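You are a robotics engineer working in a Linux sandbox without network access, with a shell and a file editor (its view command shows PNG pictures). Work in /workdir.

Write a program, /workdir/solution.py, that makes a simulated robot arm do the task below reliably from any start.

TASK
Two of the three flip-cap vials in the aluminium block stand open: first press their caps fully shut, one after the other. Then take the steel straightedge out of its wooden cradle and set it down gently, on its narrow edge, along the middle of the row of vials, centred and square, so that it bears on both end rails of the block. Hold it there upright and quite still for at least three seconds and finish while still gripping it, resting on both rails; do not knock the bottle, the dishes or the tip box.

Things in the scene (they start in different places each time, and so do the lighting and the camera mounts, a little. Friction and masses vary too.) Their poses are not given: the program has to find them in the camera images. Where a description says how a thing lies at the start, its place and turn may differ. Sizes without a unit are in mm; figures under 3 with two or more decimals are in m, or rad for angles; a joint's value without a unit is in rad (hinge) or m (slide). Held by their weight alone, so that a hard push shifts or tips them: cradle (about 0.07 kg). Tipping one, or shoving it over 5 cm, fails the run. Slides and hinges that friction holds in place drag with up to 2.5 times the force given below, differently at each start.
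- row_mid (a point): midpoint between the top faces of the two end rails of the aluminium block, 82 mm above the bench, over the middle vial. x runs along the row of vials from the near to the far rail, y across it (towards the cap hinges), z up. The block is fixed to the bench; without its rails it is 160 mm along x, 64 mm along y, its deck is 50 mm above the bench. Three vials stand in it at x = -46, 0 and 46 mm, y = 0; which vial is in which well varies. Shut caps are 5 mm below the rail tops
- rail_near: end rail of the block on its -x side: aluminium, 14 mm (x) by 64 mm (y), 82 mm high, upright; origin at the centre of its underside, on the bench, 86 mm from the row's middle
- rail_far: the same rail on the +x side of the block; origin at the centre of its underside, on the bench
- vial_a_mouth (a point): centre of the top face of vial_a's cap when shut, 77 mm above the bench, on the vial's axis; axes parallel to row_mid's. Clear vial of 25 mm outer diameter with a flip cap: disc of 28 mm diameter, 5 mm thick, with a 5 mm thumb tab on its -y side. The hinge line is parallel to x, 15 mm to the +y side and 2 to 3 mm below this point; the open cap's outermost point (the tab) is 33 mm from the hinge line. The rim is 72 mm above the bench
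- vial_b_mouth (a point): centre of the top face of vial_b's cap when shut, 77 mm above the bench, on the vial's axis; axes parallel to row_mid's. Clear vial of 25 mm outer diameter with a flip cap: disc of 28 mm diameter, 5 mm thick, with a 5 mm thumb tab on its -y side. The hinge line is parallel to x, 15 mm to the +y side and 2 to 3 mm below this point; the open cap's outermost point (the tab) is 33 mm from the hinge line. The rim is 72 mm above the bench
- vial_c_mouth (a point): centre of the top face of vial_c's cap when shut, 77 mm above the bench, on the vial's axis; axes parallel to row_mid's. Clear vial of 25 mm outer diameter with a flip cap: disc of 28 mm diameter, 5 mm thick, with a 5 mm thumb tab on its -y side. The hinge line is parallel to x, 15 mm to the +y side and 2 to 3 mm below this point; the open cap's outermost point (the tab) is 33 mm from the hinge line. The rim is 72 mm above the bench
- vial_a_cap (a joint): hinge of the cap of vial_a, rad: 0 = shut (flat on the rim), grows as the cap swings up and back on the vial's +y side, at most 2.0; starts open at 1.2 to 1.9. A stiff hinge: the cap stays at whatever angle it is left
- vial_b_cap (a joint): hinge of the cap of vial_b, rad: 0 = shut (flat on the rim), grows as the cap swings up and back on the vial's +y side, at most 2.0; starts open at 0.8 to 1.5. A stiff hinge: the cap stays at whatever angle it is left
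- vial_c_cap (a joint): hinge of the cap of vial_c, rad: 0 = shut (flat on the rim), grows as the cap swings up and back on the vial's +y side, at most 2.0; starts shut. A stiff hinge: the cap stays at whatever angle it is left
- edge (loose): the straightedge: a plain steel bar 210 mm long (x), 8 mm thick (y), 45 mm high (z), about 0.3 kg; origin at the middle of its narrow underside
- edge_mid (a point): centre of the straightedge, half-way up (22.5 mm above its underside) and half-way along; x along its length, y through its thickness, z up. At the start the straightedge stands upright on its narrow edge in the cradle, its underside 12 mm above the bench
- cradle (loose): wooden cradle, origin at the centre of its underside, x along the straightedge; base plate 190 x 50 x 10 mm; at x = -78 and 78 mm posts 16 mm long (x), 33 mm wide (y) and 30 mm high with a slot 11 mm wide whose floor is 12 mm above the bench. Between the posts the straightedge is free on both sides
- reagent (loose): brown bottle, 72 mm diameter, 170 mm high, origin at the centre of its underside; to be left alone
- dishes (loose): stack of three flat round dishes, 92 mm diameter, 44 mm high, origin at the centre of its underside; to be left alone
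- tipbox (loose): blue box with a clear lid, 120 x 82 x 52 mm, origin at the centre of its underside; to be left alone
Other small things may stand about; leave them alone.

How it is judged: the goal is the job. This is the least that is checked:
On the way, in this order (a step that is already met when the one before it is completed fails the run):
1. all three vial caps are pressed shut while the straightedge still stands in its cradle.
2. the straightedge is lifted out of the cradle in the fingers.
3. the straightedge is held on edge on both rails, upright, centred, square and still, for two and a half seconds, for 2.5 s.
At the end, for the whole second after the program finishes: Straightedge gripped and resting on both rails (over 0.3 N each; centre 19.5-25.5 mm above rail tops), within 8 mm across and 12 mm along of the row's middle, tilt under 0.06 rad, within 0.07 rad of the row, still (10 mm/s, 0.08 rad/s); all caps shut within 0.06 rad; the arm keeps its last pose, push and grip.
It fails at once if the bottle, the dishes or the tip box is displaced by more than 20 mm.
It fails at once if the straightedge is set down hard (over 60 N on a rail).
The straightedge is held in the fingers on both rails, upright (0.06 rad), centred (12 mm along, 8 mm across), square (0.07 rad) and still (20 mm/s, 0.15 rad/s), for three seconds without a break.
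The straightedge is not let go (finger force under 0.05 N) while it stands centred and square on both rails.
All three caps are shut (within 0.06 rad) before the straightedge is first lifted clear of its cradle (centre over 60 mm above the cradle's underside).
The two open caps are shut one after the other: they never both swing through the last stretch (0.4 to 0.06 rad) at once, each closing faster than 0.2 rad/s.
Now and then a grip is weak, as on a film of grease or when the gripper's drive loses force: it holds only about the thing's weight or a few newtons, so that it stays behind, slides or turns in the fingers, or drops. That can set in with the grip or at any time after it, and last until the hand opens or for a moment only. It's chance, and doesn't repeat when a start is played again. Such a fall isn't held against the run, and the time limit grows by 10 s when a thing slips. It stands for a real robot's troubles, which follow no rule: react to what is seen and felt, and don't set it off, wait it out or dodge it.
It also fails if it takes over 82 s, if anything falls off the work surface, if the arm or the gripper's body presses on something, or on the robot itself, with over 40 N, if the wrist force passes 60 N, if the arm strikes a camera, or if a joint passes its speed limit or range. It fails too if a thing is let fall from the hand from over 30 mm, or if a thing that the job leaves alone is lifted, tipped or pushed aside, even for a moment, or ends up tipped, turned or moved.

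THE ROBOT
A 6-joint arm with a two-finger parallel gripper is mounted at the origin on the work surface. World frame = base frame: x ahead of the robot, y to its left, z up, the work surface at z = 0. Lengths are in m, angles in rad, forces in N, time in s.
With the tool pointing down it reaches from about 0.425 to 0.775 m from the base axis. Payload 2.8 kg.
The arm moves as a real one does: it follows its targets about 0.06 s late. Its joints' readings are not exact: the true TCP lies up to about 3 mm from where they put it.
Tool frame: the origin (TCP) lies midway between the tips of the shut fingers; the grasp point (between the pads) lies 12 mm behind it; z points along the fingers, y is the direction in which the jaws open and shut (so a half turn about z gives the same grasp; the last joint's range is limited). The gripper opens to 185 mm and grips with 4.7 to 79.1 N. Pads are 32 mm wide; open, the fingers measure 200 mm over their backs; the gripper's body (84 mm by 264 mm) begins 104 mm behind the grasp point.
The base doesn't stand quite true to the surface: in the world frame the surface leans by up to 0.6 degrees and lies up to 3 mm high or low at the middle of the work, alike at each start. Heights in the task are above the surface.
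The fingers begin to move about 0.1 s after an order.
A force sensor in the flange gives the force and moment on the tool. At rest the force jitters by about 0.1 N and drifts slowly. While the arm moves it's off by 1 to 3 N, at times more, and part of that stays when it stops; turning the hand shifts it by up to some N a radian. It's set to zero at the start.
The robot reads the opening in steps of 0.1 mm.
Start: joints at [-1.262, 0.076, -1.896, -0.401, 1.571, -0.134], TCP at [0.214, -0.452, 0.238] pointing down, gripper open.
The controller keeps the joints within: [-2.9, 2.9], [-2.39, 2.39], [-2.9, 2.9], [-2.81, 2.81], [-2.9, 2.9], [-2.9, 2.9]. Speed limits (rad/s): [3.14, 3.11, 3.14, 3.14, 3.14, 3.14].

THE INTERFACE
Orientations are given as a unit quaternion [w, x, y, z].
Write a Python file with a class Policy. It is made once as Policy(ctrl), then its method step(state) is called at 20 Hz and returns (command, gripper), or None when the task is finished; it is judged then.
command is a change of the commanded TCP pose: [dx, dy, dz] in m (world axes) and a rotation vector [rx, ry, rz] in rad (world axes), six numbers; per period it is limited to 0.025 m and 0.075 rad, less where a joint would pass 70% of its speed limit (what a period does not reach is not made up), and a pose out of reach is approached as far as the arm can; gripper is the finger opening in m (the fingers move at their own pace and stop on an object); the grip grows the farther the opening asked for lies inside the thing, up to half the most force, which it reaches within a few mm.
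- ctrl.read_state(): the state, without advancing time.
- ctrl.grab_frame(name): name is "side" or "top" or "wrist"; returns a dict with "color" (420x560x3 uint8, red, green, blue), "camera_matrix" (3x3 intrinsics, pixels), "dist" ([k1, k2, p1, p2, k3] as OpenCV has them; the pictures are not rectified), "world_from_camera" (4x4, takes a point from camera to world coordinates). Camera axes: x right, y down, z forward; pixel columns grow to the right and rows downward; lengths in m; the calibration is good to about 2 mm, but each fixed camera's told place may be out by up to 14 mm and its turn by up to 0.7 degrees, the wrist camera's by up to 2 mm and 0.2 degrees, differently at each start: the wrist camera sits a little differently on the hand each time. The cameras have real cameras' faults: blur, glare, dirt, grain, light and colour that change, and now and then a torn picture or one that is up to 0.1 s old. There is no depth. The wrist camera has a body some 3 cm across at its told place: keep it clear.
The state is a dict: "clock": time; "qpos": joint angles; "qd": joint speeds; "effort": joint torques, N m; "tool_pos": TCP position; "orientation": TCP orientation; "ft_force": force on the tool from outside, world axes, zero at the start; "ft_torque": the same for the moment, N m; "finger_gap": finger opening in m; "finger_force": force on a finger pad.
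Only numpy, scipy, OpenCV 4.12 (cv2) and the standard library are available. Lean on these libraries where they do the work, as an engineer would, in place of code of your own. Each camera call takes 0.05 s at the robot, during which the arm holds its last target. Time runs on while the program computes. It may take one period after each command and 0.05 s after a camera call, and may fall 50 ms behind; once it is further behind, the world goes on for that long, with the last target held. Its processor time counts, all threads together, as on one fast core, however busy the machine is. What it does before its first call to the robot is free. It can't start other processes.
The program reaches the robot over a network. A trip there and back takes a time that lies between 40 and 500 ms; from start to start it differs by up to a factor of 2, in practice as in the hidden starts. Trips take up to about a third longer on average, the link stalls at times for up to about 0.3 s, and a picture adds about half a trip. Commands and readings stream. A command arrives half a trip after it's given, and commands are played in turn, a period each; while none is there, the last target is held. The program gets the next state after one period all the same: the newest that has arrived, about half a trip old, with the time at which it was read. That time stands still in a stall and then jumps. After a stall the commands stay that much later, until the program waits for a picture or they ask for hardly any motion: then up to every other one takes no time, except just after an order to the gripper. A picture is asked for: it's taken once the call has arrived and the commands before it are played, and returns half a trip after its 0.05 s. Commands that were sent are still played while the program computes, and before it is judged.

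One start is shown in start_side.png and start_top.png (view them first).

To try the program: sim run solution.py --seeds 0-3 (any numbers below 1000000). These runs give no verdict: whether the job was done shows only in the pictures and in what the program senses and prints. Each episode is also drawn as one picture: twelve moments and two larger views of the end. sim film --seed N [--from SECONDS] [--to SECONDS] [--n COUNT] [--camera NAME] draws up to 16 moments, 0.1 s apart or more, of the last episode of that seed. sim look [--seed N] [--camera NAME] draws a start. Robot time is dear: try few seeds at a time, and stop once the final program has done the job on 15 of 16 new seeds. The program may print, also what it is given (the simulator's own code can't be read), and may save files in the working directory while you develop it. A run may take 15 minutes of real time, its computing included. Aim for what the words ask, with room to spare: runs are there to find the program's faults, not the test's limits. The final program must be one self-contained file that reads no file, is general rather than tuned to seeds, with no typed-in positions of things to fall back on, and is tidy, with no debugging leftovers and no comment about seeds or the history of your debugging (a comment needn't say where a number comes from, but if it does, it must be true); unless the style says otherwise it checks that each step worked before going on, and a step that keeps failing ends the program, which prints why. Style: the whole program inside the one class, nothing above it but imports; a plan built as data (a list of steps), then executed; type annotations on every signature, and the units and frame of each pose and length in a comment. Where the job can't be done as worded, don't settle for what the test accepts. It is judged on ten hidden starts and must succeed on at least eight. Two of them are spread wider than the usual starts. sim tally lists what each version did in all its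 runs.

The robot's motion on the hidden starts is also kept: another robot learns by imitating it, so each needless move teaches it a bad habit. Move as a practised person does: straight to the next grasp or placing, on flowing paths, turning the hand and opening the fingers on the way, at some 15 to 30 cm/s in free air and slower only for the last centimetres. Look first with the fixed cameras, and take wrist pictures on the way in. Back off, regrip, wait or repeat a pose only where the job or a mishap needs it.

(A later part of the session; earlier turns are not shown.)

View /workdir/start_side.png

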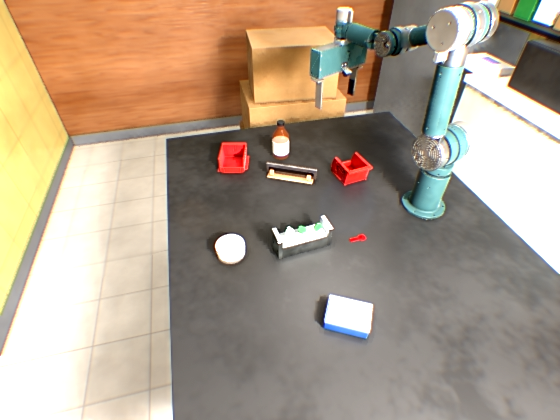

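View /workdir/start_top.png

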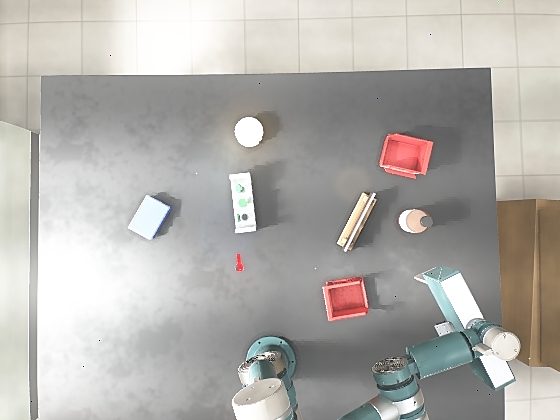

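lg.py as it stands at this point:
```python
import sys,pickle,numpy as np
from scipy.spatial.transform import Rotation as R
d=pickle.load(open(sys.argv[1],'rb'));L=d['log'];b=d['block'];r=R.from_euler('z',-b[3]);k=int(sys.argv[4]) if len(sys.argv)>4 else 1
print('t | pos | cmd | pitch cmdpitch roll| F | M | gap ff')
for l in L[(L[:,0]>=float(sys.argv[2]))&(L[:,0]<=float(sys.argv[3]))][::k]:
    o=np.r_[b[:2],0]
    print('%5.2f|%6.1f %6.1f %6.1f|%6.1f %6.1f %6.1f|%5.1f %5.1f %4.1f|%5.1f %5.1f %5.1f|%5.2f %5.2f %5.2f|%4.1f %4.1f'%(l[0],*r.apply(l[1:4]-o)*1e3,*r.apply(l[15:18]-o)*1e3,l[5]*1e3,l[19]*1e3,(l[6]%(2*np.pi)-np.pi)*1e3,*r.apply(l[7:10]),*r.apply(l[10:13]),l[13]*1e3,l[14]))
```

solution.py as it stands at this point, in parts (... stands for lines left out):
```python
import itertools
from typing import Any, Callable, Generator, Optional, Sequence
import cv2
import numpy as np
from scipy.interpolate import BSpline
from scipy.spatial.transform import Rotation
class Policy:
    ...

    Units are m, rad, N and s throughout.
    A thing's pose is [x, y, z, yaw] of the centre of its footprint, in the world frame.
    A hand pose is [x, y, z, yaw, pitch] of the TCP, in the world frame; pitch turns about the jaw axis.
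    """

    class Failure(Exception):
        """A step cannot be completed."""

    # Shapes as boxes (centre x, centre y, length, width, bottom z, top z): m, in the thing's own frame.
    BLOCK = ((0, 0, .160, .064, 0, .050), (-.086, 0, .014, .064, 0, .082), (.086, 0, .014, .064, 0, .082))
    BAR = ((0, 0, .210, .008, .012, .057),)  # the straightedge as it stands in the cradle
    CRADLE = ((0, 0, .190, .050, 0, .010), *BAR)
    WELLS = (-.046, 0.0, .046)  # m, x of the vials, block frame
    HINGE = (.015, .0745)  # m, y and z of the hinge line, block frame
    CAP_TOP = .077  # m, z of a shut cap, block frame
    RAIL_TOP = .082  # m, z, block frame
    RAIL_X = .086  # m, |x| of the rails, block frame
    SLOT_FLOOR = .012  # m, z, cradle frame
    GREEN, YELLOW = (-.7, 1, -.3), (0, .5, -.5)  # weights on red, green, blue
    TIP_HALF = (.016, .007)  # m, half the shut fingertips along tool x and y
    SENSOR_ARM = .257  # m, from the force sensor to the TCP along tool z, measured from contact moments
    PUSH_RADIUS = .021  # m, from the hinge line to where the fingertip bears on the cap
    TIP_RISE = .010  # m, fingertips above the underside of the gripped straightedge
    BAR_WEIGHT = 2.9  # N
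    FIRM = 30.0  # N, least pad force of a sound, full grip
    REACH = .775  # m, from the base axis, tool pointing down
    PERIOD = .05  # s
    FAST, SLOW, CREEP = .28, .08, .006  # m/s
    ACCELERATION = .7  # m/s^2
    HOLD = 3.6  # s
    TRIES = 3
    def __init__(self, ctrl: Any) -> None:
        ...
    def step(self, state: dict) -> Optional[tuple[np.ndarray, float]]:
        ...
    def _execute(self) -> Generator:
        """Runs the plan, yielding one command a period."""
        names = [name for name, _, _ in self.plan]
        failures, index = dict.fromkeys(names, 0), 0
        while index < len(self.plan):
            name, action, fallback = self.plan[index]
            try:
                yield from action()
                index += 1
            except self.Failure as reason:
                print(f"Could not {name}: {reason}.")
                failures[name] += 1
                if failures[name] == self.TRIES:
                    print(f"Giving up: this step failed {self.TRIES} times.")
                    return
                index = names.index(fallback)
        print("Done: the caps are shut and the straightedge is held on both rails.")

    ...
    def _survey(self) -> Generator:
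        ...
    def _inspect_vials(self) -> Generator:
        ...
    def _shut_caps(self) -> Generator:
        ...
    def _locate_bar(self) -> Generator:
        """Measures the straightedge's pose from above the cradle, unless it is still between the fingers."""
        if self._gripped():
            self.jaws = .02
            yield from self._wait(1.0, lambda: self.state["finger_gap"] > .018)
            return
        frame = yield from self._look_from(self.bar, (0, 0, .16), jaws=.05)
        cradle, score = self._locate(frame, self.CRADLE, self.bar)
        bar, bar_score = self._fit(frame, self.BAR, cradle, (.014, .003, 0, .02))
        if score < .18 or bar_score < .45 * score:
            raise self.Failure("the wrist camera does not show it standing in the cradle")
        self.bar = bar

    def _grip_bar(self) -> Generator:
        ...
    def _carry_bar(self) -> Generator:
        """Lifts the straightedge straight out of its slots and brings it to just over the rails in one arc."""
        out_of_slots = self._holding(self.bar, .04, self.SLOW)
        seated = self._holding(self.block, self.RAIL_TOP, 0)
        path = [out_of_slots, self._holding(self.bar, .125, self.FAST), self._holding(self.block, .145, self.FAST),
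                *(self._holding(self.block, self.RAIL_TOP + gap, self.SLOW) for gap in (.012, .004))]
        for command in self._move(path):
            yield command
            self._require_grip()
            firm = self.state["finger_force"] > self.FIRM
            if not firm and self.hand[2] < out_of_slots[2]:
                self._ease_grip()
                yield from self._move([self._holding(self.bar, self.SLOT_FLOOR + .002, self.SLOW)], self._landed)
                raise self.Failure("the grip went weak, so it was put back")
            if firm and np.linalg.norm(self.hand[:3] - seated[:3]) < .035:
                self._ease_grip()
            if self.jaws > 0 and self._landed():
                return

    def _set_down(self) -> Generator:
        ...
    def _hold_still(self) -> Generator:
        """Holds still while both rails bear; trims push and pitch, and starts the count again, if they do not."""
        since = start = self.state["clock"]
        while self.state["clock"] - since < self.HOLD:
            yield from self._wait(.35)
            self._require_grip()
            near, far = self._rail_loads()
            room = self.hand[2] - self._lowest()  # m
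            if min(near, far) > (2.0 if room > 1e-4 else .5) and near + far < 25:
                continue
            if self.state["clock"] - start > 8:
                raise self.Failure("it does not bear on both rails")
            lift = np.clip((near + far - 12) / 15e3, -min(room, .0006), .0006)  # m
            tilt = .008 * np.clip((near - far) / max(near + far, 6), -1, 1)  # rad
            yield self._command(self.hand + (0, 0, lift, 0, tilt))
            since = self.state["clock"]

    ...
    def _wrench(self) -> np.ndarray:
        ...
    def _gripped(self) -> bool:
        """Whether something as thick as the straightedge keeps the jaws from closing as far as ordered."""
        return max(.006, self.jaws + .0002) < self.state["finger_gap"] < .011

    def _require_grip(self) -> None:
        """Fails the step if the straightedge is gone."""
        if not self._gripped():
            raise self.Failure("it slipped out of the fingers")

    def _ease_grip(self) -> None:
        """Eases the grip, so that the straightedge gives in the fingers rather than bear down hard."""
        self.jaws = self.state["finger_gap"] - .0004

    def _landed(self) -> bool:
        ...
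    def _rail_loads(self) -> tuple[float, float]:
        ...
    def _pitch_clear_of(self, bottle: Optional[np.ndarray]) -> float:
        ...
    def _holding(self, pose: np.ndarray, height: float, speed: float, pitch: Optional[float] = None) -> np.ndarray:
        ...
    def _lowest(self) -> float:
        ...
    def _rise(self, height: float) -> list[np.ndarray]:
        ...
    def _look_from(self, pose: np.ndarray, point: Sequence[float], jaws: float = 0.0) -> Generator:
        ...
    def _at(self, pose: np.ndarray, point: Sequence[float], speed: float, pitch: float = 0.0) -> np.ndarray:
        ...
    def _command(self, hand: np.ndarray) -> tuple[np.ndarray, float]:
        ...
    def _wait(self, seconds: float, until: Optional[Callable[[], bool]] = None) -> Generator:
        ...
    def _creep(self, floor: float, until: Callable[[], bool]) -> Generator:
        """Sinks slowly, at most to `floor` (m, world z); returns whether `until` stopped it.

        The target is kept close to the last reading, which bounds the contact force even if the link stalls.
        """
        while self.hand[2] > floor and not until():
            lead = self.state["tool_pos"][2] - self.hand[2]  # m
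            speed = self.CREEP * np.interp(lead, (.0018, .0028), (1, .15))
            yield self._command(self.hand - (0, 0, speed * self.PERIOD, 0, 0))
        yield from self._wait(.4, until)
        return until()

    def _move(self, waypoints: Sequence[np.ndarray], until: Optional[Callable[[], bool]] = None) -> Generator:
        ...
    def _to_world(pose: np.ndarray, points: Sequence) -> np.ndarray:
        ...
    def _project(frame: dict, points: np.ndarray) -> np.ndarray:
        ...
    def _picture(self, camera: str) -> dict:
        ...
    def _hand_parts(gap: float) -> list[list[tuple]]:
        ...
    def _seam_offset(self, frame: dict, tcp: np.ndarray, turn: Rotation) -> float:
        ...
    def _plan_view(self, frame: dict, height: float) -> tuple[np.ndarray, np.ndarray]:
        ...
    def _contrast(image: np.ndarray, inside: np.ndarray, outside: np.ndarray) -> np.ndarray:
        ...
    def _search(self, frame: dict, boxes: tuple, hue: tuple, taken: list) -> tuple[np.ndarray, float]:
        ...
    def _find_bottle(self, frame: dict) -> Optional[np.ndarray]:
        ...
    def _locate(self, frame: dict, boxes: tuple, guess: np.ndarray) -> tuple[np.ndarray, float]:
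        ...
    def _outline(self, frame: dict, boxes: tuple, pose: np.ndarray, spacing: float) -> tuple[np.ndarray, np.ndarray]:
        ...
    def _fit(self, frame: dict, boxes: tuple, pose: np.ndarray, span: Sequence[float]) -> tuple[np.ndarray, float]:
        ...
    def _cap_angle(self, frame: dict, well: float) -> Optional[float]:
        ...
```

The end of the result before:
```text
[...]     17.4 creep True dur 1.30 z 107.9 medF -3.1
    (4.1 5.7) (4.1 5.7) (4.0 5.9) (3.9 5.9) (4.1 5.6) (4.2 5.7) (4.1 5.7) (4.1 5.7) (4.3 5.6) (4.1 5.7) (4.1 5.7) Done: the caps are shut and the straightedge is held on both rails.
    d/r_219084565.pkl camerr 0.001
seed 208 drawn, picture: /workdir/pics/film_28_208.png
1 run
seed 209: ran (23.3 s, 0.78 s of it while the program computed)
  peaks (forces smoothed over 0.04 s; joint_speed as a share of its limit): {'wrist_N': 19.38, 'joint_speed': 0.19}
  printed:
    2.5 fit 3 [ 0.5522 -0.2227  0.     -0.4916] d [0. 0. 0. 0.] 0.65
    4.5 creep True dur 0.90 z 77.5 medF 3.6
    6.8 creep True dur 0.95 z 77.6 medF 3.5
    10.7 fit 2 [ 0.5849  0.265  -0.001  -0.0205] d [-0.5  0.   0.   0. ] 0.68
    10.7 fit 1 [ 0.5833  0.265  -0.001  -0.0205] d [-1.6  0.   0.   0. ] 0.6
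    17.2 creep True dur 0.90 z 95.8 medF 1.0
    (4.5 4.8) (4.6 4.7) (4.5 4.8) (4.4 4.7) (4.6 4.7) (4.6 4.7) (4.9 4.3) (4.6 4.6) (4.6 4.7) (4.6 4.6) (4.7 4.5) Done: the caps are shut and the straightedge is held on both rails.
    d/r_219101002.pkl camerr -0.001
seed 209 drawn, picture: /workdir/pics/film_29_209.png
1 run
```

```bash
cd /workdir; python3 lg.py d/r_219084565.pkl 15.8 17.2; python3 lg.py d/r_219101002.pkl 15.8 18.6 2
```

View /workdir/pics/film_29_209.png

```text
t | pos | cmd | pitch cmdpitch roll| F | M | gap ff
15.80|  17.4  -62.3  148.7|   6.9  -24.2  141.2| -6.1   0.0  2.3|  3.1   1.7  -2.2| 0.02  0.07  0.03| 7.9 39.5
15.85|  13.7  -50.8  147.9|   4.5  -15.7  139.2| -5.2   0.0  2.4|  2.9   1.3  -3.6| 0.04  0.04  0.02| 7.9 39.5
15.90|  10.1  -39.6  146.5|   2.5   -8.9  136.8| -3.6   0.0  2.3|  2.9   2.8  -2.2| 0.09  0.04  0.02| 7.9 39.5
15.95|   6.5  -29.3  144.5|   1.1   -3.9  133.9| -1.2   0.0  1.8|  2.5   2.9  -3.3| 0.14  0.12  0.02| 7.9 39.5
16.00|   3.7  -20.1  142.4|   0.3   -1.1  130.8| -0.3   0.0  1.6|  2.1   2.6  -3.9| 0.20  0.09  0.01| 7.9 39.5
16.05|   1.6  -12.6  140.1|   0.0   -0.0  127.7| -0.3   0.0  1.6|  2.0   2.5  -3.3| 0.22  0.09  0.02| 7.9 39.5
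16.10|   0.2   -7.0  137.5|   0.0    0.0  123.4| -0.5   0.0  1.7|  1.4   2.5  -2.8| 0.22  0.16  0.02| 7.9 39.5
16.15|   0.1   -3.0  135.2|   0.0    0.0  117.4| -2.3   0.0  2.4|  1.8   3.2  -2.9| 0.20  0.16  0.01| 7.9 39.5
16.20|   1.3   -0.7  133.1|   0.0    0.0  110.8| -5.9   0.0  3.7|  2.5   2.1  -2.0| 0.16  0.06  0.02| 7.9 39.5
16.25|   2.7    0.2  130.0|   0.0    0.0  105.3| -9.2   0.0  5.0|  2.9   1.7  -0.8| 0.07 -0.03  0.01| 7.9 39.5
16.30|   3.1    0.3  124.9|   0.0    0.0  100.5|-10.2   0.0  5.3|  3.7   2.8  -0.9| 0.05 -0.00  0.02| 7.9 39.5
16.35|   2.7    0.2  118.0|   0.0    0.0   96.5| -8.8   0.0  4.8|  3.4   2.3  -2.5| 0.04  0.00  0.02| 7.9 29.6
16.40|   1.9   -0.1  110.8|   0.0    0.0   94.2| -5.8   0.0  3.7|  2.9   1.1  -3.6| 0.01  0.05  0.01| 7.9 18.9
16.45|   3.0    0.4  106.8|   0.0    0.0   94.2| -9.4   0.0  5.1| -6.4  -1.2  39.8|-0.61  2.16  0.02| 7.9 18.9
16.50|   6.2    1.6  106.3|   0.0    0.0   94.2|-19.2   0.0  8.9| -6.0  -0.2  38.7|-0.51  2.09  0.02| 7.9 19.2
16.55|   7.9    2.2  105.8|   0.0    0.0   94.2|-24.1   0.0 10.7| -5.5  -0.3  40.0|-0.55  1.93  0.04| 7.9 19.2
16.60|   8.2    2.3  105.5|   0.0    0.0   94.2|-24.9   0.0 10.9| -6.8  -1.8  39.5|-0.92  2.14  0.03| 7.9 19.3
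16.65|   8.1    2.3  105.5|   0.0    0.0   95.1|-24.9   0.0 10.9| -6.1  -2.0  39.0|-0.91  2.04  0.04| 7.9 19.3
16.70|   8.1    2.3  105.5|   0.0    0.0   97.7|-24.9   0.0 10.9| -6.3  -1.9  39.1|-0.90  2.06  0.03| 7.9 19.2
16.75|   8.1    2.3  105.5|   0.0    0.0  102.1|-24.9   0.0 10.9| -6.3  -1.9  39.0|-0.90  2.05  0.03| 7.9 19.3
16.80|   8.1    2.2  105.5|   0.0    0.0  105.9|-24.9   0.0 10.9| -3.6  -1.0  34.7|-0.74  1.46  0.03| 7.9 19.1
16.85|   7.3    1.9  105.6|   0.0    0.0  108.1|-22.5   0.0  9.9|  8.8   3.6  21.3| 0.41 -1.75  0.00| 7.9 19.0
16.90|   4.5    0.9  105.6|   0.0    0.0  108.5|-14.2   0.0  6.8|  5.3   2.5   6.0| 0.19 -0.88  0.02| 7.9 19.1
16.95|   1.4   -0.3  106.0|   0.0    0.0  108.5| -5.0   0.0  3.3|  2.8   1.5  -1.1|-0.03 -0.28  0.04| 7.9 19.1
17.00|  -0.2   -1.0  107.1|   0.0    0.0  108.5| -0.6   0.0  1.6|  1.8   0.7  -3.2|-0.05  0.16  0.02| 7.9 19.1
17.05|  -0.5   -1.1  108.0|   0.0    0.0  108.5| -0.0   0.0  1.4|  2.7   1.1  -2.5|-0.02  0.04  0.02| 7.9 19.1
17.10|  -0.4   -1.1  108.2|   0.0    0.0  108.5| -0.1   0.0  1.0|  3.0   1.4  -3.0| 0.00 -0.02  0.02| 7.9 19.1
17.15|  -0.3   -1.3  108.2|   0.0    0.0  108.5| -0.1   0.0  0.4|  2.8   1.4  -3.2|-0.01  0.01  0.03| 7.9 19.1
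17.20|  -0.3   -1.3  108.3|   0.0    0.0  108.5| -0.1   0.0  0.2|  2.8   1.6  -3.2| 0.00  0.02  0.02| 7.9 19.1
t | pos | cmd | pitch cmdpitch roll| F | M | gap ff
15.83|-113.4  248.4  162.2| -76.9  168.5  158.4| -1.3   0.0 -0.4| -1.9  -1.7  -3.1| 0.02 -0.00  0.03| 7.9 39.5
15.93|-102.1  223.7  161.8| -65.7  143.9  157.4| -1.2   0.0 -0.4| -1.5  -2.4  -2.8| 0.03 -0.01  0.04| 7.9 39.5
16.03| -90.7  198.9  161.3| -54.6  119.7  156.1| -1.2   0.0 -0.5| -1.8  -1.8  -4.7| 0.01 -0.00  0.02| 7.9 39.5
16.13| -79.5  174.2  160.6| -43.7   95.8  154.4| -1.2   0.0 -0.5| -1.6  -1.1  -3.5| 0.02 -0.01  0.03| 7.9 39.5
16.23| -68.2  149.6  160.9| -33.0   72.4  152.3| -3.4   0.0 -0.3| -1.9  -1.1  -2.6| 0.02 -0.05  0.03| 7.9 39.5
16.33| -58.4  125.0  159.7| -22.7   49.8  149.5| -2.7   0.0 -0.4| -1.5  -1.1  -2.5| 0.01 -0.02  0.02| 7.9 39.5
16.43| -49.0  100.8  156.7| -13.0   28.4  145.6|  1.0   0.0 -0.7| -1.1  -0.7  -4.0|-0.01  0.02  0.03| 7.9 39.5
16.53| -38.1   77.5  154.8|  -5.4   11.8  140.7|  0.7   0.0 -0.7| -0.5  -2.5  -1.7| 0.01 -0.02  0.02| 7.9 39.5
16.63| -27.5   54.8  152.3|  -1.0    2.1  134.9|  0.3   0.0 -0.6| -1.3  -1.4  -4.0|-0.00 -0.02  0.01| 7.9 39.5
16.73| -17.5   33.1  148.9|   0.0    0.0  128.5| -0.0   0.0 -0.7| -0.6  -1.8  -2.8|-0.06 -0.05  0.02| 7.9 39.5
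16.83|  -8.8   14.8  144.3|   0.0    0.0  116.9| -0.5   0.0 -0.7| -1.8  -2.5  -3.5|-0.15 -0.05  0.01| 7.9 39.5
16.93|  -2.5    3.1  138.4|   0.0    0.0  105.8| -1.9   0.0 -0.7| -0.3  -3.1  -3.2|-0.18 -0.12  0.02| 7.9 39.5
17.03|   1.2   -0.7  132.6|   0.0    0.0   98.1| -4.6   0.0 -0.7| -0.9  -1.6  -3.5|-0.09 -0.01  0.01| 7.9 39.5
17.13|   4.0   -0.7  125.2|   0.0    0.0   96.6|-12.0   0.0 -0.7| -0.7  -0.5  -2.3| 0.05 -0.08  0.02| 7.9 39.5
17.23|   2.6   -0.7  111.6|   0.0    0.0   96.5| -7.3   0.0 -0.6| -0.2  -0.2  -4.6| 0.05  0.02  0.01| 7.9 19.4
17.33|   2.2   -0.7  102.1|   0.0    0.0   96.4| -5.8   0.0 -0.6|  0.1  -0.6  -0.3| 0.02  0.20  0.00| 7.9 19.3
17.43|   1.4   -0.7   98.0|   0.0    0.0   96.1| -3.3   0.0 -0.6| -1.1  -1.5  -0.1| 0.03  0.24  0.00| 7.9 19.3
17.53|   1.3   -0.7   98.0|   0.0    0.0   95.6| -3.7   0.0 -0.6| -1.7  -1.5   1.1| 0.10  0.43  0.00| 7.9 19.3
17.63|   1.3   -0.7   98.0|   0.0    0.0   95.3| -4.0   0.0 -0.6| -0.5  -1.5   1.7| 0.10  0.19 -0.00| 7.9 19.3
17.73|   1.1   -0.7   97.8|   0.0    0.0   95.1| -3.9   0.0 -0.6| -0.8  -1.9   1.1| 0.03  0.18  0.01| 7.9 19.3
17.83|   1.0   -0.7   97.6|   0.0    0.0   94.9| -4.2   0.0 -0.6| -0.9  -1.9   1.0| 0.02  0.19  0.02| 7.9 19.3
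17.93|   0.9   -0.7   97.3|   0.0    0.0   94.7| -4.1   0.0 -0.6| -0.5  -1.6   1.0| 0.02  0.18  0.01| 7.9 19.3
18.03|   0.7   -0.7   96.6|   0.0    0.0   94.3| -3.2   0.0 -0.6| -0.3  -1.9   1.3| 0.03  0.17  0.00| 7.9 19.3
18.13|   0.8   -0.7   96.4|   0.0    0.0   94.3| -3.5   0.0 -0.6| -2.6  -2.1   5.6| 0.03  0.74  0.00| 7.9 19.3
18.23|   1.0   -0.7   96.4|   0.0    0.0   94.3| -4.2   0.0 -0.6| -3.1  -2.1   6.7| 0.03  0.82  0.01| 7.9 19.3
18.33|   1.3   -0.7   96.4|   0.0    0.0   94.3| -5.0   0.0 -0.7| -3.5  -1.9   8.2| 0.04  0.89  0.01| 7.9 19.3
18.43|   1.3   -0.7   96.4|   0.0    0.0   94.3| -5.0   0.0 -0.7| -3.5  -2.0   8.0| 0.03  0.88  0.01| 7.9 19.3
18.53|   1.3   -0.7   96.4|   0.0    0.0   94.3| -5.0   0.0 -0.7| -3.4  -1.8   8.0| 0.03  0.88  0.01| 7.9 19.3
```

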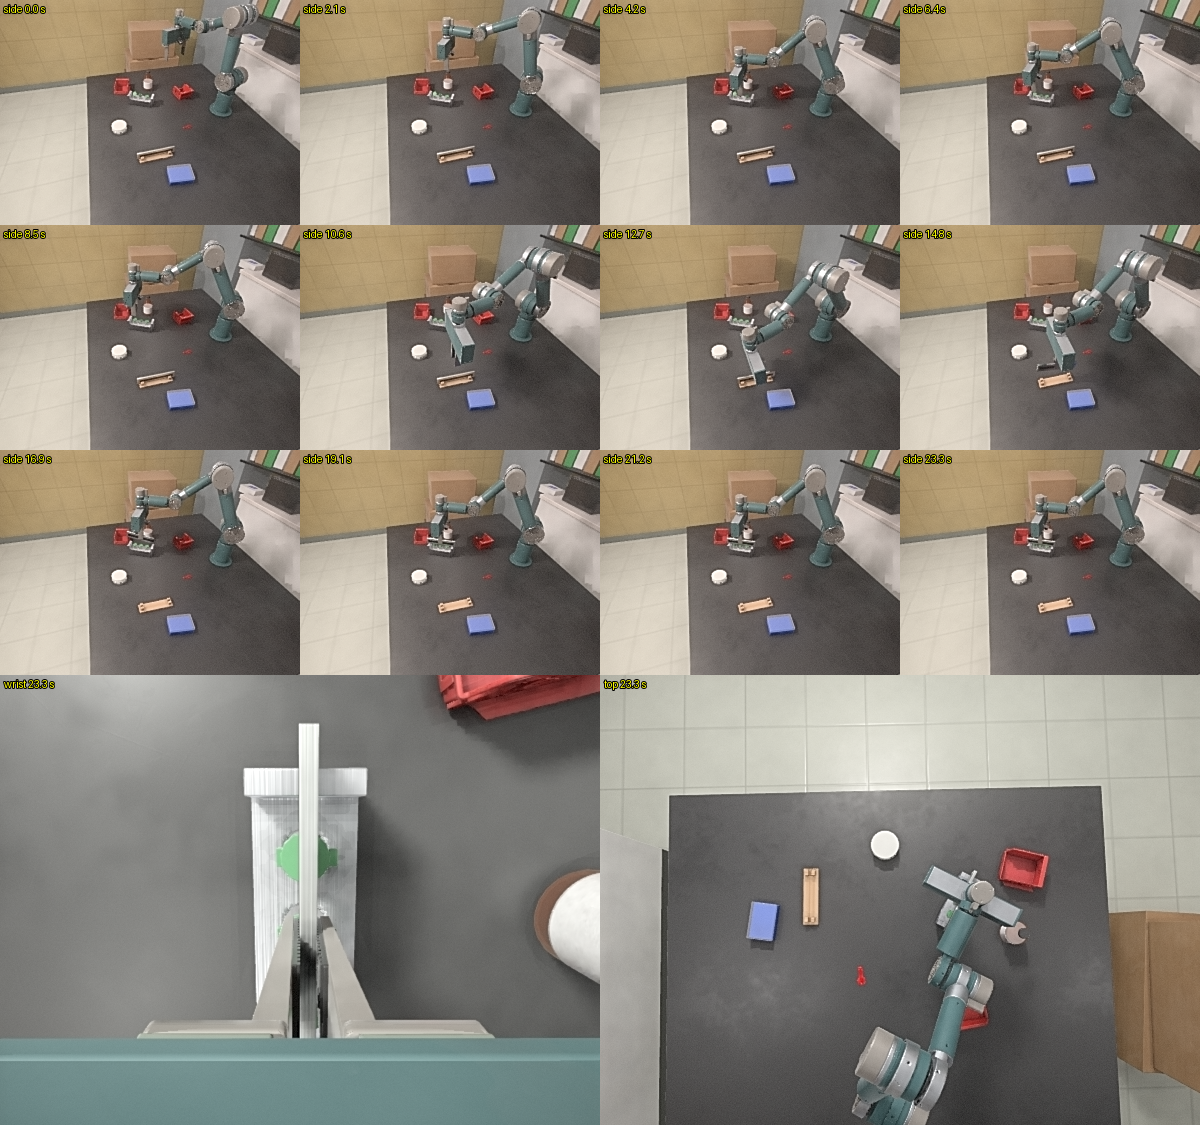

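```bash
cd /workdir; python3 - <<'E'
s=open('solution.py').read()
def rep(a,b):
    global s
    assert s.count(a)==1,a
    s=s.replace(a,b)
rep('''"finger_gap"] - .0004''','''"finger_gap"] - .00025''')
rep("seated[:3]) < .035","seated[:3]) < .042")
rep('''        """Whether something as thick as the straightedge keeps the jaws from closing as far as ordered."""
        return max(.006, self.jaws + .0002) < self.state["finger_gap"] < .011
''','''        """Whether something as thick as the straightedge holds the jaws apart."""
        gap = self.state["finger_gap"]  # m
        return .006 < gap < .011 and (self.state["finger_force"] > .3 or gap > self.jaws + .0002)
''')
rep('''        """A step cannot be completed."""
''','''        """A step did not work, but may be tried again."""

    class Dropped(Exception):
        """The straightedge has fallen where it cannot be gripped upright again."""
''')
rep('''            except self.Failure as reason:
''','''            except self.Dropped:
                print(f"Could not {name}: it fell from the fingers away from the cradle. Giving up.")
                return
            except self.Failure as reason:
''')
rep('''        if not self._gripped():
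            raise self.Failure("it slipped out of the fingers")
''','''        if self._gripped():
            return
        if np.linalg.norm(self.state["tool_pos"][:2] - self.bar[:2]) > .08:
            raise self.Dropped
        raise self.Failure("it slipped out of the fingers")
''')
rep('''        print("Done: the caps are shut and the straightedge is held on both rails.")''','''        near, far = self._rail_loads()
        print(f"Done: caps shut, straightedge held on the rails with {near:.1f} N (near) and {far:.1f} N (far).")''')
rep("            lead = self.state","            lead = self.state")
rep("(.0018, .0028)","(.0017, .0026)")
open('solution.py','w').write(s)
E
cat > inj3.py <<'E'
P1=Policy
class Policy(P1):
    n=0
    def _grip_bar(s):
        s.n+=1;print(s.state['clock'],'grip',s.n)
        yield from super()._grip_bar()
    def step(s,st):
        if s.n==1 or s.n==2 and st['tool_pos'][2]>s.bar[2]+.0235: st=dict(st,finger_force=min(18,st['finger_force']))
        return super().step(st)
E
cat solution.py wrap.py inj3.py > inject.py; sim run inject.py --seeds 0| grep -v -e search -e ' cap '; awk 'length>120{print FNR": "length}' solution.py; sed -n 1,335p solution.py
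```

```text
seed 0: ran (27.49 s, 0.8 s of it while the program computed)
  peaks (forces smoothed over 0.04 s; joint_speed as a share of its limit): {'wrist_N': 22.39, 'joint_speed': 0.28}
  printed:
    bottle [ 0.425 -0.4    0.1  ] 0.0
    3.8 fit 3 [ 0.5375  0.26   -0.0006 -0.4868] d [ 0.3 -0.1  0.   3.1] 0.51
    5.8 creep True dur 1.40 z 75.4 medF 3.3
    8.6 creep True dur 1.40 z 75.5 medF 4.3
    13.0 fit 2 [ 0.6039 -0.2523  0.0016  0.3597] d [-0.2 -0.1 -0.   0. ] 0.31
    13.0 fit 1 [ 0.6054 -0.252   0.0016  0.3597] d [1.6 0.3 0.  0. ] 0.2
    13.0 grip 1
    Could not grip the straightedge: the fingers have no firm hold of it.
    15.8083 grip 2
    Could not carry it to the block: the grip went weak, so it was put back.
    17.0083 grip 3
    21.1 creep True dur 1.15 z 93.8 medF -3.1
    (4.6 5.1) (4.4 5.3) (4.6 5.1) (4.6 5.1) (4.8 5.1) (4.5 5.2) (4.7 5.0) (4.5 5.4) (4.7 5.1) (4.5 5.2) (4.8 5.1) (4.8 5.1) Done: caps shut, straightedge held on the rails with 4.8 N (near) and 5.1 N (far).
    d/r_219153164.pkl camerr 0.0
seed 0 drawn, picture: /workdir/pics/film_30_0.png
1 run
import itertools
from typing import Any, Callable, Generator, Optional, Sequence

import cv2
import numpy as np
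from scipy.interpolate import BSpline
from scipy.spatial.transform import Rotation


class Policy:
    """Shuts the open vial caps, then holds the straightedge on the block's two rails.

    Units are m, rad, N and s throughout.
    A thing's pose is [x, y, z, yaw] of the centre of its footprint, in the world frame.
    A hand pose is [x, y, z, yaw, pitch] of the TCP, in the world frame; pitch turns about the jaw axis.
    """

    class Failure(Exception):
        """A step did not work, but may be tried again."""

    class Dropped(Exception):
        """The straightedge has fallen where it cannot be gripped upright again."""

    # Shapes as boxes (centre x, centre y, length, width, bottom z, top z): m, in the thing's own frame.
    BLOCK = ((0, 0, .160, .064, 0, .050), (-.086, 0, .014, .064, 0, .082), (.086, 0, .014, .064, 0, .082))
    BAR = ((0, 0, .210, .008, .012, .057),)  # the straightedge as it stands in the cradle
    CRADLE = ((0, 0, .190, .050, 0, .010), *BAR)
    WELLS = (-.046, 0.0, .046)  # m, x of the vials, block frame
    HINGE = (.015, .0745)  # m, y and z of the hinge line, block frame
    CAP_TOP = .077  # m, z of a shut cap, block frame
    RAIL_TOP = .082  # m, z, block frame
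    RAIL_X = .086  # m, |x| of the rails, block frame
    SLOT_FLOOR = .012  # m, z, cradle frame
    GREEN, YELLOW = (-.7, 1, -.3), (0, .5, -.5)  # weights on red, green, blue

    TIP_HALF = (.016, .007)  # m, half the shut fingertips along tool x and y
    SENSOR_ARM = .257  # m, from the force sensor to the TCP along tool z, measured from contact moments
    PUSH_RADIUS = .021  # m, from the hinge line to where the fingertip bears on the cap
    TIP_RISE = .010  # m, fingertips above the underside of the gripped straightedge
    BAR_WEIGHT = 2.9  # N
    FIRM = 30.0  # N, least pad force of a sound, full grip
    REACH = .775  # m, from the base axis, tool pointing down
    PERIOD = .05  # s
    FAST, SLOW, CREEP = .28, .08, .006  # m/s
    ACCELERATION = .7  # m/s^2
    HOLD = 3.6  # s
    TRIES = 3

    def __init__(self, ctrl: Any) -> None:
        cv2.setNumThreads(1)
        self.ctrl = ctrl
        self.state = ctrl.read_state()
        self.wrenches: list[np.ndarray] = []  # force (N) and moment (N m) readings so far, world axes
        self.turn = Rotation.from_quat(self.state["orientation"], scalar_first=True)  # commanded, world frame
        self.hand = np.array([*self.state["tool_pos"], *self.turn.as_euler("ZYX")[:2]])  # commanded hand pose
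        self.jaws = self.state["finger_gap"]  # m, commanded opening
        self.block: Optional[np.ndarray] = None  # pose, world frame
        self.bar: Optional[np.ndarray] = None  # pose of the bench under the cradled straightedge, world frame
        self.camera_error = 0.0  # m, tool y, by which the wrist camera's told place is out
        self.pitch = 0.0  # rad, of the hand while it holds the straightedge
        self.open_caps: dict[float, float] = {}  # well (m, block x): hinge angle (rad)
        self.empty_force = 0.0  # N, world z, what the sensor reads with the hand empty
        self.carried = np.zeros(6)  # N and N m, world axes, what it reads with the straightedge hanging free
        self.plan = [  # name, action, step to go back to if it fails
            ("survey the bench", self._survey, "survey the bench"),
            ("inspect the vials", self._inspect_vials, "inspect the vials"),
            ("shut the caps", self._shut_caps, "inspect the vials"),
            ("locate the straightedge", self._locate_bar, "locate the straightedge"),
            ("grip the straightedge", self._grip_bar, "locate the straightedge"),
            ("carry it to the block", self._carry_bar, "locate the straightedge"),
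            ("set it on the rails", self._set_down, "locate the straightedge"),
            ("hold it still", self._hold_still, "hold it still"),
        ]
        self.commands = self._execute()

    def step(self, state: dict) -> Optional[tuple[np.ndarray, float]]:
        """The next change of the TCP pose (m, rad; world axes) and finger opening (m), or None at the end."""
        self.state = state
        self.wrenches.append(np.concatenate([state["ft_force"], state["ft_torque"]]))
        return next(self.commands, None)

    def _execute(self) -> Generator:
        """Runs the plan, yielding one command a period."""
        names = [name for name, _, _ in self.plan]
        failures, index = dict.fromkeys(names, 0), 0
        while index < len(self.plan):
            name, action, fallback = self.plan[index]
            try:
                yield from action()
                index += 1
            except self.Dropped:
                print(f"Could not {name}: it fell from the fingers away from the cradle. Giving up.")
                return
            except self.Failure as reason:
                print(f"Could not {name}: {reason}.")
                failures[name] += 1
                if failures[name] == self.TRIES:
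                    print(f"Giving up: this step failed {self.TRIES} times.")
                    return
                index = names.index(fallback)
        near, far = self._rail_loads()
        print(f"Done: caps shut, straightedge held on the rails with {near:.1f} N (near) and {far:.1f} N (far).")

    # Steps

    def _survey(self) -> Generator:
        """Finds the cradle and the block roughly, from above or, if that view is washed out, from the side."""
        found = {}
        for camera in ("top", "side"):
            frame = self._picture(camera)
            for boxes, hue, least in ((self.CRADLE, self.YELLOW, .55), (self.BLOCK, self.GREEN, .47)):
                if boxes not in found:
                    pose, score = self._search(frame, boxes, hue, list(found.values()))
                    if score > least:
                        found[boxes] = pose
            if camera == "top":
                overhead = frame
            if len(found) == 2:
                self.block, self.bar = found[self.BLOCK], found[self.CRADLE]
                self.pitch = self._pitch_clear_of(self._find_bottle(overhead))
                return
        yield from self._wait(.2)
        raise self.Failure("the fixed cameras do not show both the block and the cradle")

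    def _inspect_vials(self) -> Generator:
        """On the way in, still higher than the bottle, measures the block's pose and the caps' angles."""
        frame = yield from self._look_from(self.block, (-.01, -.08, .22))
        pose, score = self._locate(frame, self.BLOCK, self.block)
        if score < .3:
            raise self.Failure("the wrist camera does not show the block")
        self.bar[:3] += pose[:3] - self.block[:3]  # most of the fixed camera's error is common to both
        self.block = pose
        seen = {well: self._cap_angle(frame, well) for well in self.WELLS}
        ajar = .55  # rad, between shut and the least that an open cap stands open
        angles = {well: ajar if angle is None else angle for well, angle in seen.items()}
        least, second, _ = sorted(angles.values())
        if self.open_caps:
            wells = [well for well in self.WELLS if well in self.open_caps or angles[well] > ajar]
        else:
            wells = [well for well in self.WELLS if angles[well] > least or second - least < .12]
        self.open_caps = {well: 2.0 if seen[well] is None else max(seen[well], .8) for well in wells}

    def _shut_caps(self) -> Generator:
        """Swings each open cap over with the shut fingers and presses it until it stops hard on the rim."""
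        zero = self._wrench()[2]
        hinge_y, hinge_z = self.HINGE[0] + self.TIP_HALF[1], self.HINGE[1]  # m, block frame, as the TCP circles it
        for well, angle in list(self.open_caps.items()):
            widest = min(angle + .35, 2.0)
            behind = hinge_y + .008 - min(.033 * np.cos(widest), self.PUSH_RADIUS * np.cos(widest))  # m, block y
            sweep = [(behind, hinge_z + self.PUSH_RADIUS)]  # m, block y and z
            sweep += [(hinge_y - self.PUSH_RADIUS * np.cos(a), hinge_z + self.PUSH_RADIUS * np.sin(a))
                      for a in np.linspace(min(widest, 1.5), .28, 4)]
            yield from self._move([*self._rise(.122), self._at(self.block, (well, behind, .128), self.FAST),
                                   *(self._at(self.block, (well, y, z), self.SLOW) for y, z in sweep)])
            shut = self.block[2] + self.CAP_TOP  # m, world z
            stopped = yield from self._creep(shut - .007, lambda: self.state["ft_force"][2] - zero > 9)
            if not stopped or abs(self.state["tool_pos"][2] - shut) > .004:
                raise self.Failure("the fingers did not stop at the height of a shut cap")
            del self.open_caps[well]
        self.block[2] = self.state["tool_pos"][2] - self.CAP_TOP  # touch gives the height better than sight

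    def _locate_bar(self) -> Generator:
        """Measures the straightedge's pose from above the cradle, unless it is still between the fingers."""
        if self._gripped():
            self.jaws = .02
            yield from self._wait(1.0, lambda: self.state["finger_gap"] > .018)
            return
        frame = yield from self._look_from(self.bar, (0, 0, .16), jaws=.05)
        cradle, score = self._locate(frame, self.CRADLE, self.bar)
        bar, bar_score = self._fit(frame, self.BAR, cradle, (.014, .003, 0, .02))
        if score < .18 or bar_score < .45 * score:
            raise self.Failure("the wrist camera does not show it standing in the cradle")
        self.bar = bar

    def _grip_bar(self) -> Generator:
        """Grips the straightedge firmly about its centre of mass."""
        self.jaws = .026
        above = [self._holding(self.bar, height, self.FAST) for height in (.09, .06)]
        yield from self._move([*(point for point in above if point[2] < self.hand[2]),
                               self._holding(self.bar, self.SLOT_FLOOR, self.SLOW)])
        self.jaws = 0.0
        yield from self._wait(.2)
        self.empty_force = np.median(self.wrenches[-6:], axis=0)[2]
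        yield from self._wait(1.0, lambda: self.state["finger_force"] > self.FIRM)
        if not self._gripped() or self.state["finger_force"] < self.FIRM:
            raise self.Failure("the fingers have no firm hold of it")

    def _carry_bar(self) -> Generator:
        """Lifts the straightedge straight out of its slots and brings it to just over the rails in one arc."""
        out_of_slots = self._holding(self.bar, .04, self.SLOW)
        seated = self._holding(self.block, self.RAIL_TOP, 0)
        path = [out_of_slots, self._holding(self.bar, .125, self.FAST), self._holding(self.block, .145, self.FAST),
                *(self._holding(self.block, self.RAIL_TOP + gap, self.SLOW) for gap in (.012, .004))]
        for command in self._move(path):
            yield command
            self._require_grip()
            firm = self.state["finger_force"] > self.FIRM
            if not firm and self.hand[2] < out_of_slots[2]:
                self._ease_grip()
                yield from self._move([self._holding(self.bar, self.SLOT_FLOOR + .002, self.SLOW)], self._landed)
                raise self.Failure("the grip went weak, so it was put back")
            if firm and np.linalg.norm(self.hand[:3] - seated[:3]) < .042:
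                self._ease_grip()
            if self.jaws > 0 and self._landed():
                return

    def _set_down(self) -> Generator:
        """Lowers the straightedge the last millimetres, until the rails push back."""
        if self._landed():  # early, so it has slid in the fingers: unload it, to weigh it hanging free
            yield from self._wait(.2)
            yield from self._move(self._rise(self.state["tool_pos"][2] + .003))
            yield from self._wait(.4)
        touch = self.empty_force + 3.5  # N, world z
        yield from self._creep(self._lowest(), lambda: self.state["ft_force"][2] > touch)
        self._require_grip()
        self.carried = np.median(self.wrenches[-10:-3], axis=0)
        self.carried[2] = min(self.carried[2], self.empty_force - self.BAR_WEIGHT / 2)

    def _hold_still(self) -> Generator:
        """Holds still while both rails bear; trims push and pitch, and starts the count again, if they do not."""
        since = start = self.state["clock"]
        while self.state["clock"] - since < self.HOLD:
            yield from self._wait(.35)
            self._require_grip()
            near, far = self._rail_loads()
            room = self.hand[2] - self._lowest()  # m
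            if min(near, far) > (2.0 if room > 1e-4 else .5) and near + far < 25:
                continue
            if self.state["clock"] - start > 8:
                raise self.Failure("it does not bear on both rails")
            lift = np.clip((near + far - 12) / 15e3, -min(room, .0006), .0006)  # m
            tilt = .008 * np.clip((near - far) / max(near + far, 6), -1, 1)  # rad
            yield self._command(self.hand + (0, 0, lift, 0, tilt))
            since = self.state["clock"]

    # Touch

    def _wrench(self) -> np.ndarray:
        """Smoothed force (N) and moment (N m) on the tool, world axes."""
        return np.mean(self.wrenches[-3:], axis=0)

    def _gripped(self) -> bool:
        """Whether something as thick as the straightedge holds the jaws apart."""
        gap = self.state["finger_gap"]  # m
        return .006 < gap < .011 and (self.state["finger_force"] > .3 or gap > self.jaws + .0002)

    def _require_grip(self) -> None:
        """Fails the step if the straightedge is gone."""
        if self._gripped():
            return
        if np.linalg.norm(self.state["tool_pos"][:2] - self.bar[:2]) > .08:
            raise self.Dropped
        raise self.Failure("it slipped out of the fingers")

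    def _ease_grip(self) -> None:
        """Eases the grip, so that the straightedge gives in the fingers rather than bear down hard."""
        self.jaws = self.state["finger_gap"] - .00025

    def _landed(self) -> bool:
        """Whether something pushes the hand up by more than the sensor errs while moving."""
        return self.state["ft_force"][2] - self.empty_force > 6

    def _rail_loads(self) -> tuple[float, float]:
        """Upward forces (N) of the near and the far rail on the straightedge."""
        force, moment = (self._wrench() - self.carried).reshape(2, 3)
        sensor = self.hand[:3] - self.turn.apply((0, 0, self.SENSOR_ARM))  # m, world frame
        moment = moment + np.cross(sensor - self._to_world(self.block, (0, 0, self.RAIL_TOP)), force)
        excess = Rotation.from_euler("z", -self.block[3]).apply(moment)[1] / self.RAIL_X
        return (force[2] + excess) / 2, (force[2] - excess) / 2

    # Motion

    def _pitch_clear_of(self, bottle: Optional[np.ndarray]) -> float:
        """The least pitch (rad) that keeps the gripper's body off the bottle (m, world frame) during the grasp."""
        if bottle is None:
            return 0.0
        body = list(itertools.product(np.linspace(-.042, .042, 9), np.linspace(-.132, .132, 27),
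                                      np.linspace(-.2, -.116, 9)))  # m, tool frame
        farthest = max(np.linalg.norm(pose[:2]) for pose in (self.bar, self.block))  # m, from the base axis
        clearances = {}  # m, from the bottle's axis, capped at what is enough
        for pitch in (0.0, -.15, .15, -.3, .3, -.45, .45):
            if pitch <= 0 or farthest + .36 * np.sin(pitch) < self.REACH:  # leaning outward costs reach
                grasp = self._holding(self.bar, self.SLOT_FLOOR, 0, pitch)
                points = Rotation.from_euler("ZYX", [*grasp[3:5], np.pi]).apply(body) + grasp[:3]
                low = points[points[:, 2] < .175]
                clearances[pitch] = np.linalg.norm(low[:, :2] - bottle[:2], axis=1).min(initial=.046)
        return max(clearances, key=clearances.get)

    def _holding(self, pose: np.ndarray, height: float, speed: float, pitch: Optional[float] = None) -> np.ndarray:
        """The waypoint at which the straightedge's underside is `height` (m) above the thing at `pose`."""
        pitch = self.pitch if pitch is None else pitch
        rise = self.TIP_RISE + self.TIP_HALF[0] * abs(np.sin(pitch))  # m, TCP above the underside
        return self._at(pose, (-.012 * np.tan(pitch), 0, height + rise), speed, pitch)

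    def _lowest(self) -> float:
        """The least TCP height (m, world z) over the rails; it keeps the fingertips off the caps."""
        return self._holding(self.block, self.RAIL_TOP - .007, 0)[2]

    def _rise(self, height: float) -> list[np.ndarray]:
        """A waypoint straight above the hand at `height` (m, world z), or none if the hand is that high already."""
        return [np.array([*self.hand[:2], height, *self.hand[3:], self.FAST])] if self.hand[2] < height else []

    def _look_from(self, pose: np.ndarray, point: Sequence[float], jaws: float = 0.0) -> Generator:
        """Goes to `point` (m, frame of the thing at `pose`) with the opening `jaws` (m) and returns a wrist picture."""
        goal = self._at(pose, point, self.FAST)
        if np.linalg.norm(goal[:3] - self.hand[:3]) < .005:  # a second look is from elsewhere, which moves the glare
            goal = self._at(pose, np.add(point, (.02, -.04, .03)), self.FAST)
        for change, _ in self._move([*self._rise(.11), *self._rise(.15), goal]):
            if self.hand[2] > .095:
                self.jaws = jaws
            yield change, self.jaws
        yield from self._wait(.15)
        return self._picture("wrist")

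    def _at(self, pose: np.ndarray, point: Sequence[float], speed: float, pitch: float = 0.0) -> np.ndarray:
        """A waypoint (hand pose, speed in m/s) at `point` (m, frame of the thing at `pose`), jaws across the thing."""
        return np.array([*self._to_world(pose, point), pose[3], pitch, speed])

    def _command(self, hand: np.ndarray) -> tuple[np.ndarray, float]:
        """The command that takes the target to the hand pose `hand`."""
        turn = Rotation.from_euler("ZYX", [hand[3], hand[4], np.pi])
        change = np.concatenate([hand[:3] - self.hand[:3], (turn * self.turn.inv()).as_rotvec()])
        self.hand, self.turn = hand, turn
        return change, self.jaws

    def _wait(self, seconds: float, until: Optional[Callable[[], bool]] = None) -> Generator:
        """Keeps the target for `seconds`, or until `until` holds."""
        for _ in range(round(seconds / self.PERIOD)):
            if until is not None and until():
                return
            yield np.zeros(6), self.jaws

    def _creep(self, floor: float, until: Callable[[], bool]) -> Generator:
        """Sinks slowly, at most to `floor` (m, world z); returns whether `until` stopped it.
```

```bash
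cd /workdir; python3 - <<'E'
s=open('solution.py').read()
def rep(a,b):
    global s
    assert s.count(a)==1,a
    s=s.replace(a,b)
rep('''        zero = self._wrench()[2]
        hinge_y''','''        zero = self._wrench()[2]  # N, world z
        shut = self.block[2] + self.CAP_TOP  # m, world z

        def resisted() -> bool:
            return self.state["ft_force"][2] - zero > (9 if self.state["tool_pos"][2] < shut + .002 else 15)

        hinge_y''')
rep('''            shut = self.block[2] + self.CAP_TOP  # m, world z
            stopped = yield from self._creep(shut - .007, lambda: self.state["ft_force"][2] - zero > 9)
''','''            stopped = yield from self._creep(shut - .007, resisted)
''')
rep('''        yield from self._wait(1.0, lambda: self.state["finger_force"] > self.FIRM)
''','''        yield from self._wait(1.0, lambda: self._gripped() and self.state["finger_force"] > .3)
        touched = self.state["clock"]
        yield from self._wait(.5, lambda: self.state["finger_force"] > self.FIRM or self.state["clock"] > touched + .12)
''')
rep("        out_of_slots = self._holding(self.bar, .04, self.SLOW)\n        seated = self._holding(self.block, self.RAIL_TOP, 0)\n","        out_of_slots = self._holding(self.bar, .04, self.SLOW)  # waypoint, world frame\n        seated = self._holding(self.block, self.RAIL_TOP, 0)  # waypoint, world frame\n")
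rep("pitch turns about the jaw axis.\n","pitch turns about the jaw axis.\n    A waypoint is a hand pose followed by the speed (m/s) allowed near it.\n")
rep("A waypoint (hand pose, speed in m/s) at `point`","The waypoint at `point`")
open('solution.py','w').write(s)
E
awk 'length>120{print FNR": "length}' solution.py; for s in 1000-1003 1004-1007; do sim run solution.py --seeds $s; done | tee final.txt
```

```text
seed 1000: ran (22.41 s, 0.74 s of it while the program computed)
  peaks (forces smoothed over 0.04 s; joint_speed as a share of its limit): {'wrist_N': 21.13, 'joint_speed': 0.31}
  printed:
    Done: caps shut, straightedge held on the rails with 5.5 N (near) and 4.5 N (far).
seed 1001: ran (23.4 s, 1.18 s of it while the program computed)
  peaks (forces smoothed over 0.04 s; joint_speed as a share of its limit): {'wrist_N': 22.5, 'joint_speed': 0.3}
  printed:
    Done: caps shut, straightedge held on the rails with 6.2 N (near) and 3.8 N (far).
seed 1002: ran (21.47 s, 0.76 s of it while the program computed)
  peaks (forces smoothed over 0.04 s; joint_speed as a share of its limit): {'wrist_N': 24.85, 'joint_speed': 0.31}
  printed:
    Done: caps shut, straightedge held on the rails with 6.0 N (near) and 3.5 N (far).
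seed 1003: ran (23.0 s, 0.75 s of it while the program computed)
  peaks (forces smoothed over 0.04 s; joint_speed as a share of its limit): {'wrist_N': 20.47, 'joint_speed': 0.4}
  printed:
    Done: caps shut, straightedge held on the rails with 5.2 N (near) and 4.4 N (far).
seed 1000 drawn, picture: /workdir/pics/film_34_1000.png
seed 1001 drawn, picture: /workdir/pics/film_34_1001.png
seed 1002 drawn, picture: /workdir/pics/film_34_1002.png
seed 1003 drawn, picture: /workdir/pics/film_34_1003.png
4 run
seed 1004: ran (22.72 s, 0.76 s of it while the program computed)
  peaks (forces smoothed over 0.04 s; joint_speed as a share of its limit): {'wrist_N': 18.5, 'joint_speed': 0.28}
  printed:
    Done: caps shut, straightedge held on the rails with 6.0 N (near) and 3.7 N (far).
seed 1005: ran (22.15 s, 0.76 s of it while the program computed)
  peaks (forces smoothed over 0.04 s; joint_speed as a share of its limit): {'wrist_N': 25.88, 'joint_speed': 0.28}
  printed:
    Done: caps shut, straightedge held on the rails with 5.7 N (near) and 4.1 N (far).
seed 1006: ran (21.27 s, 0.76 s of it while the program computed)
  peaks (forces smoothed over 0.04 s; joint_speed as a share of its limit): {'wrist_N': 24.55, 'joint_speed': 0.34}
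  printed:
    Done: caps shut, straightedge held on the rails with 6.4 N (near) and 4.7 N (far).
seed 1007: ran (21.31 s, 0.76 s of it while the program computed)
  peaks (forces smoothed over 0.04 s; joint_speed as a share of its limit): {'wrist_N': 23.21, 'joint_speed': 0.3}
  printed:
    Done: caps shut, straightedge held on the rails with 6.6 N (near) and 3.5 N (far).
seed 1004 drawn, picture: /workdir/pics/film_38_1004.png
seed 1005 drawn, picture: /workdir/pics/film_38_1005.png
seed 1006 drawn, picture: /workdir/pics/film_38_1006.png
seed 1007 drawn, picture: /workdir/pics/film_38_1007.png
4 run
```

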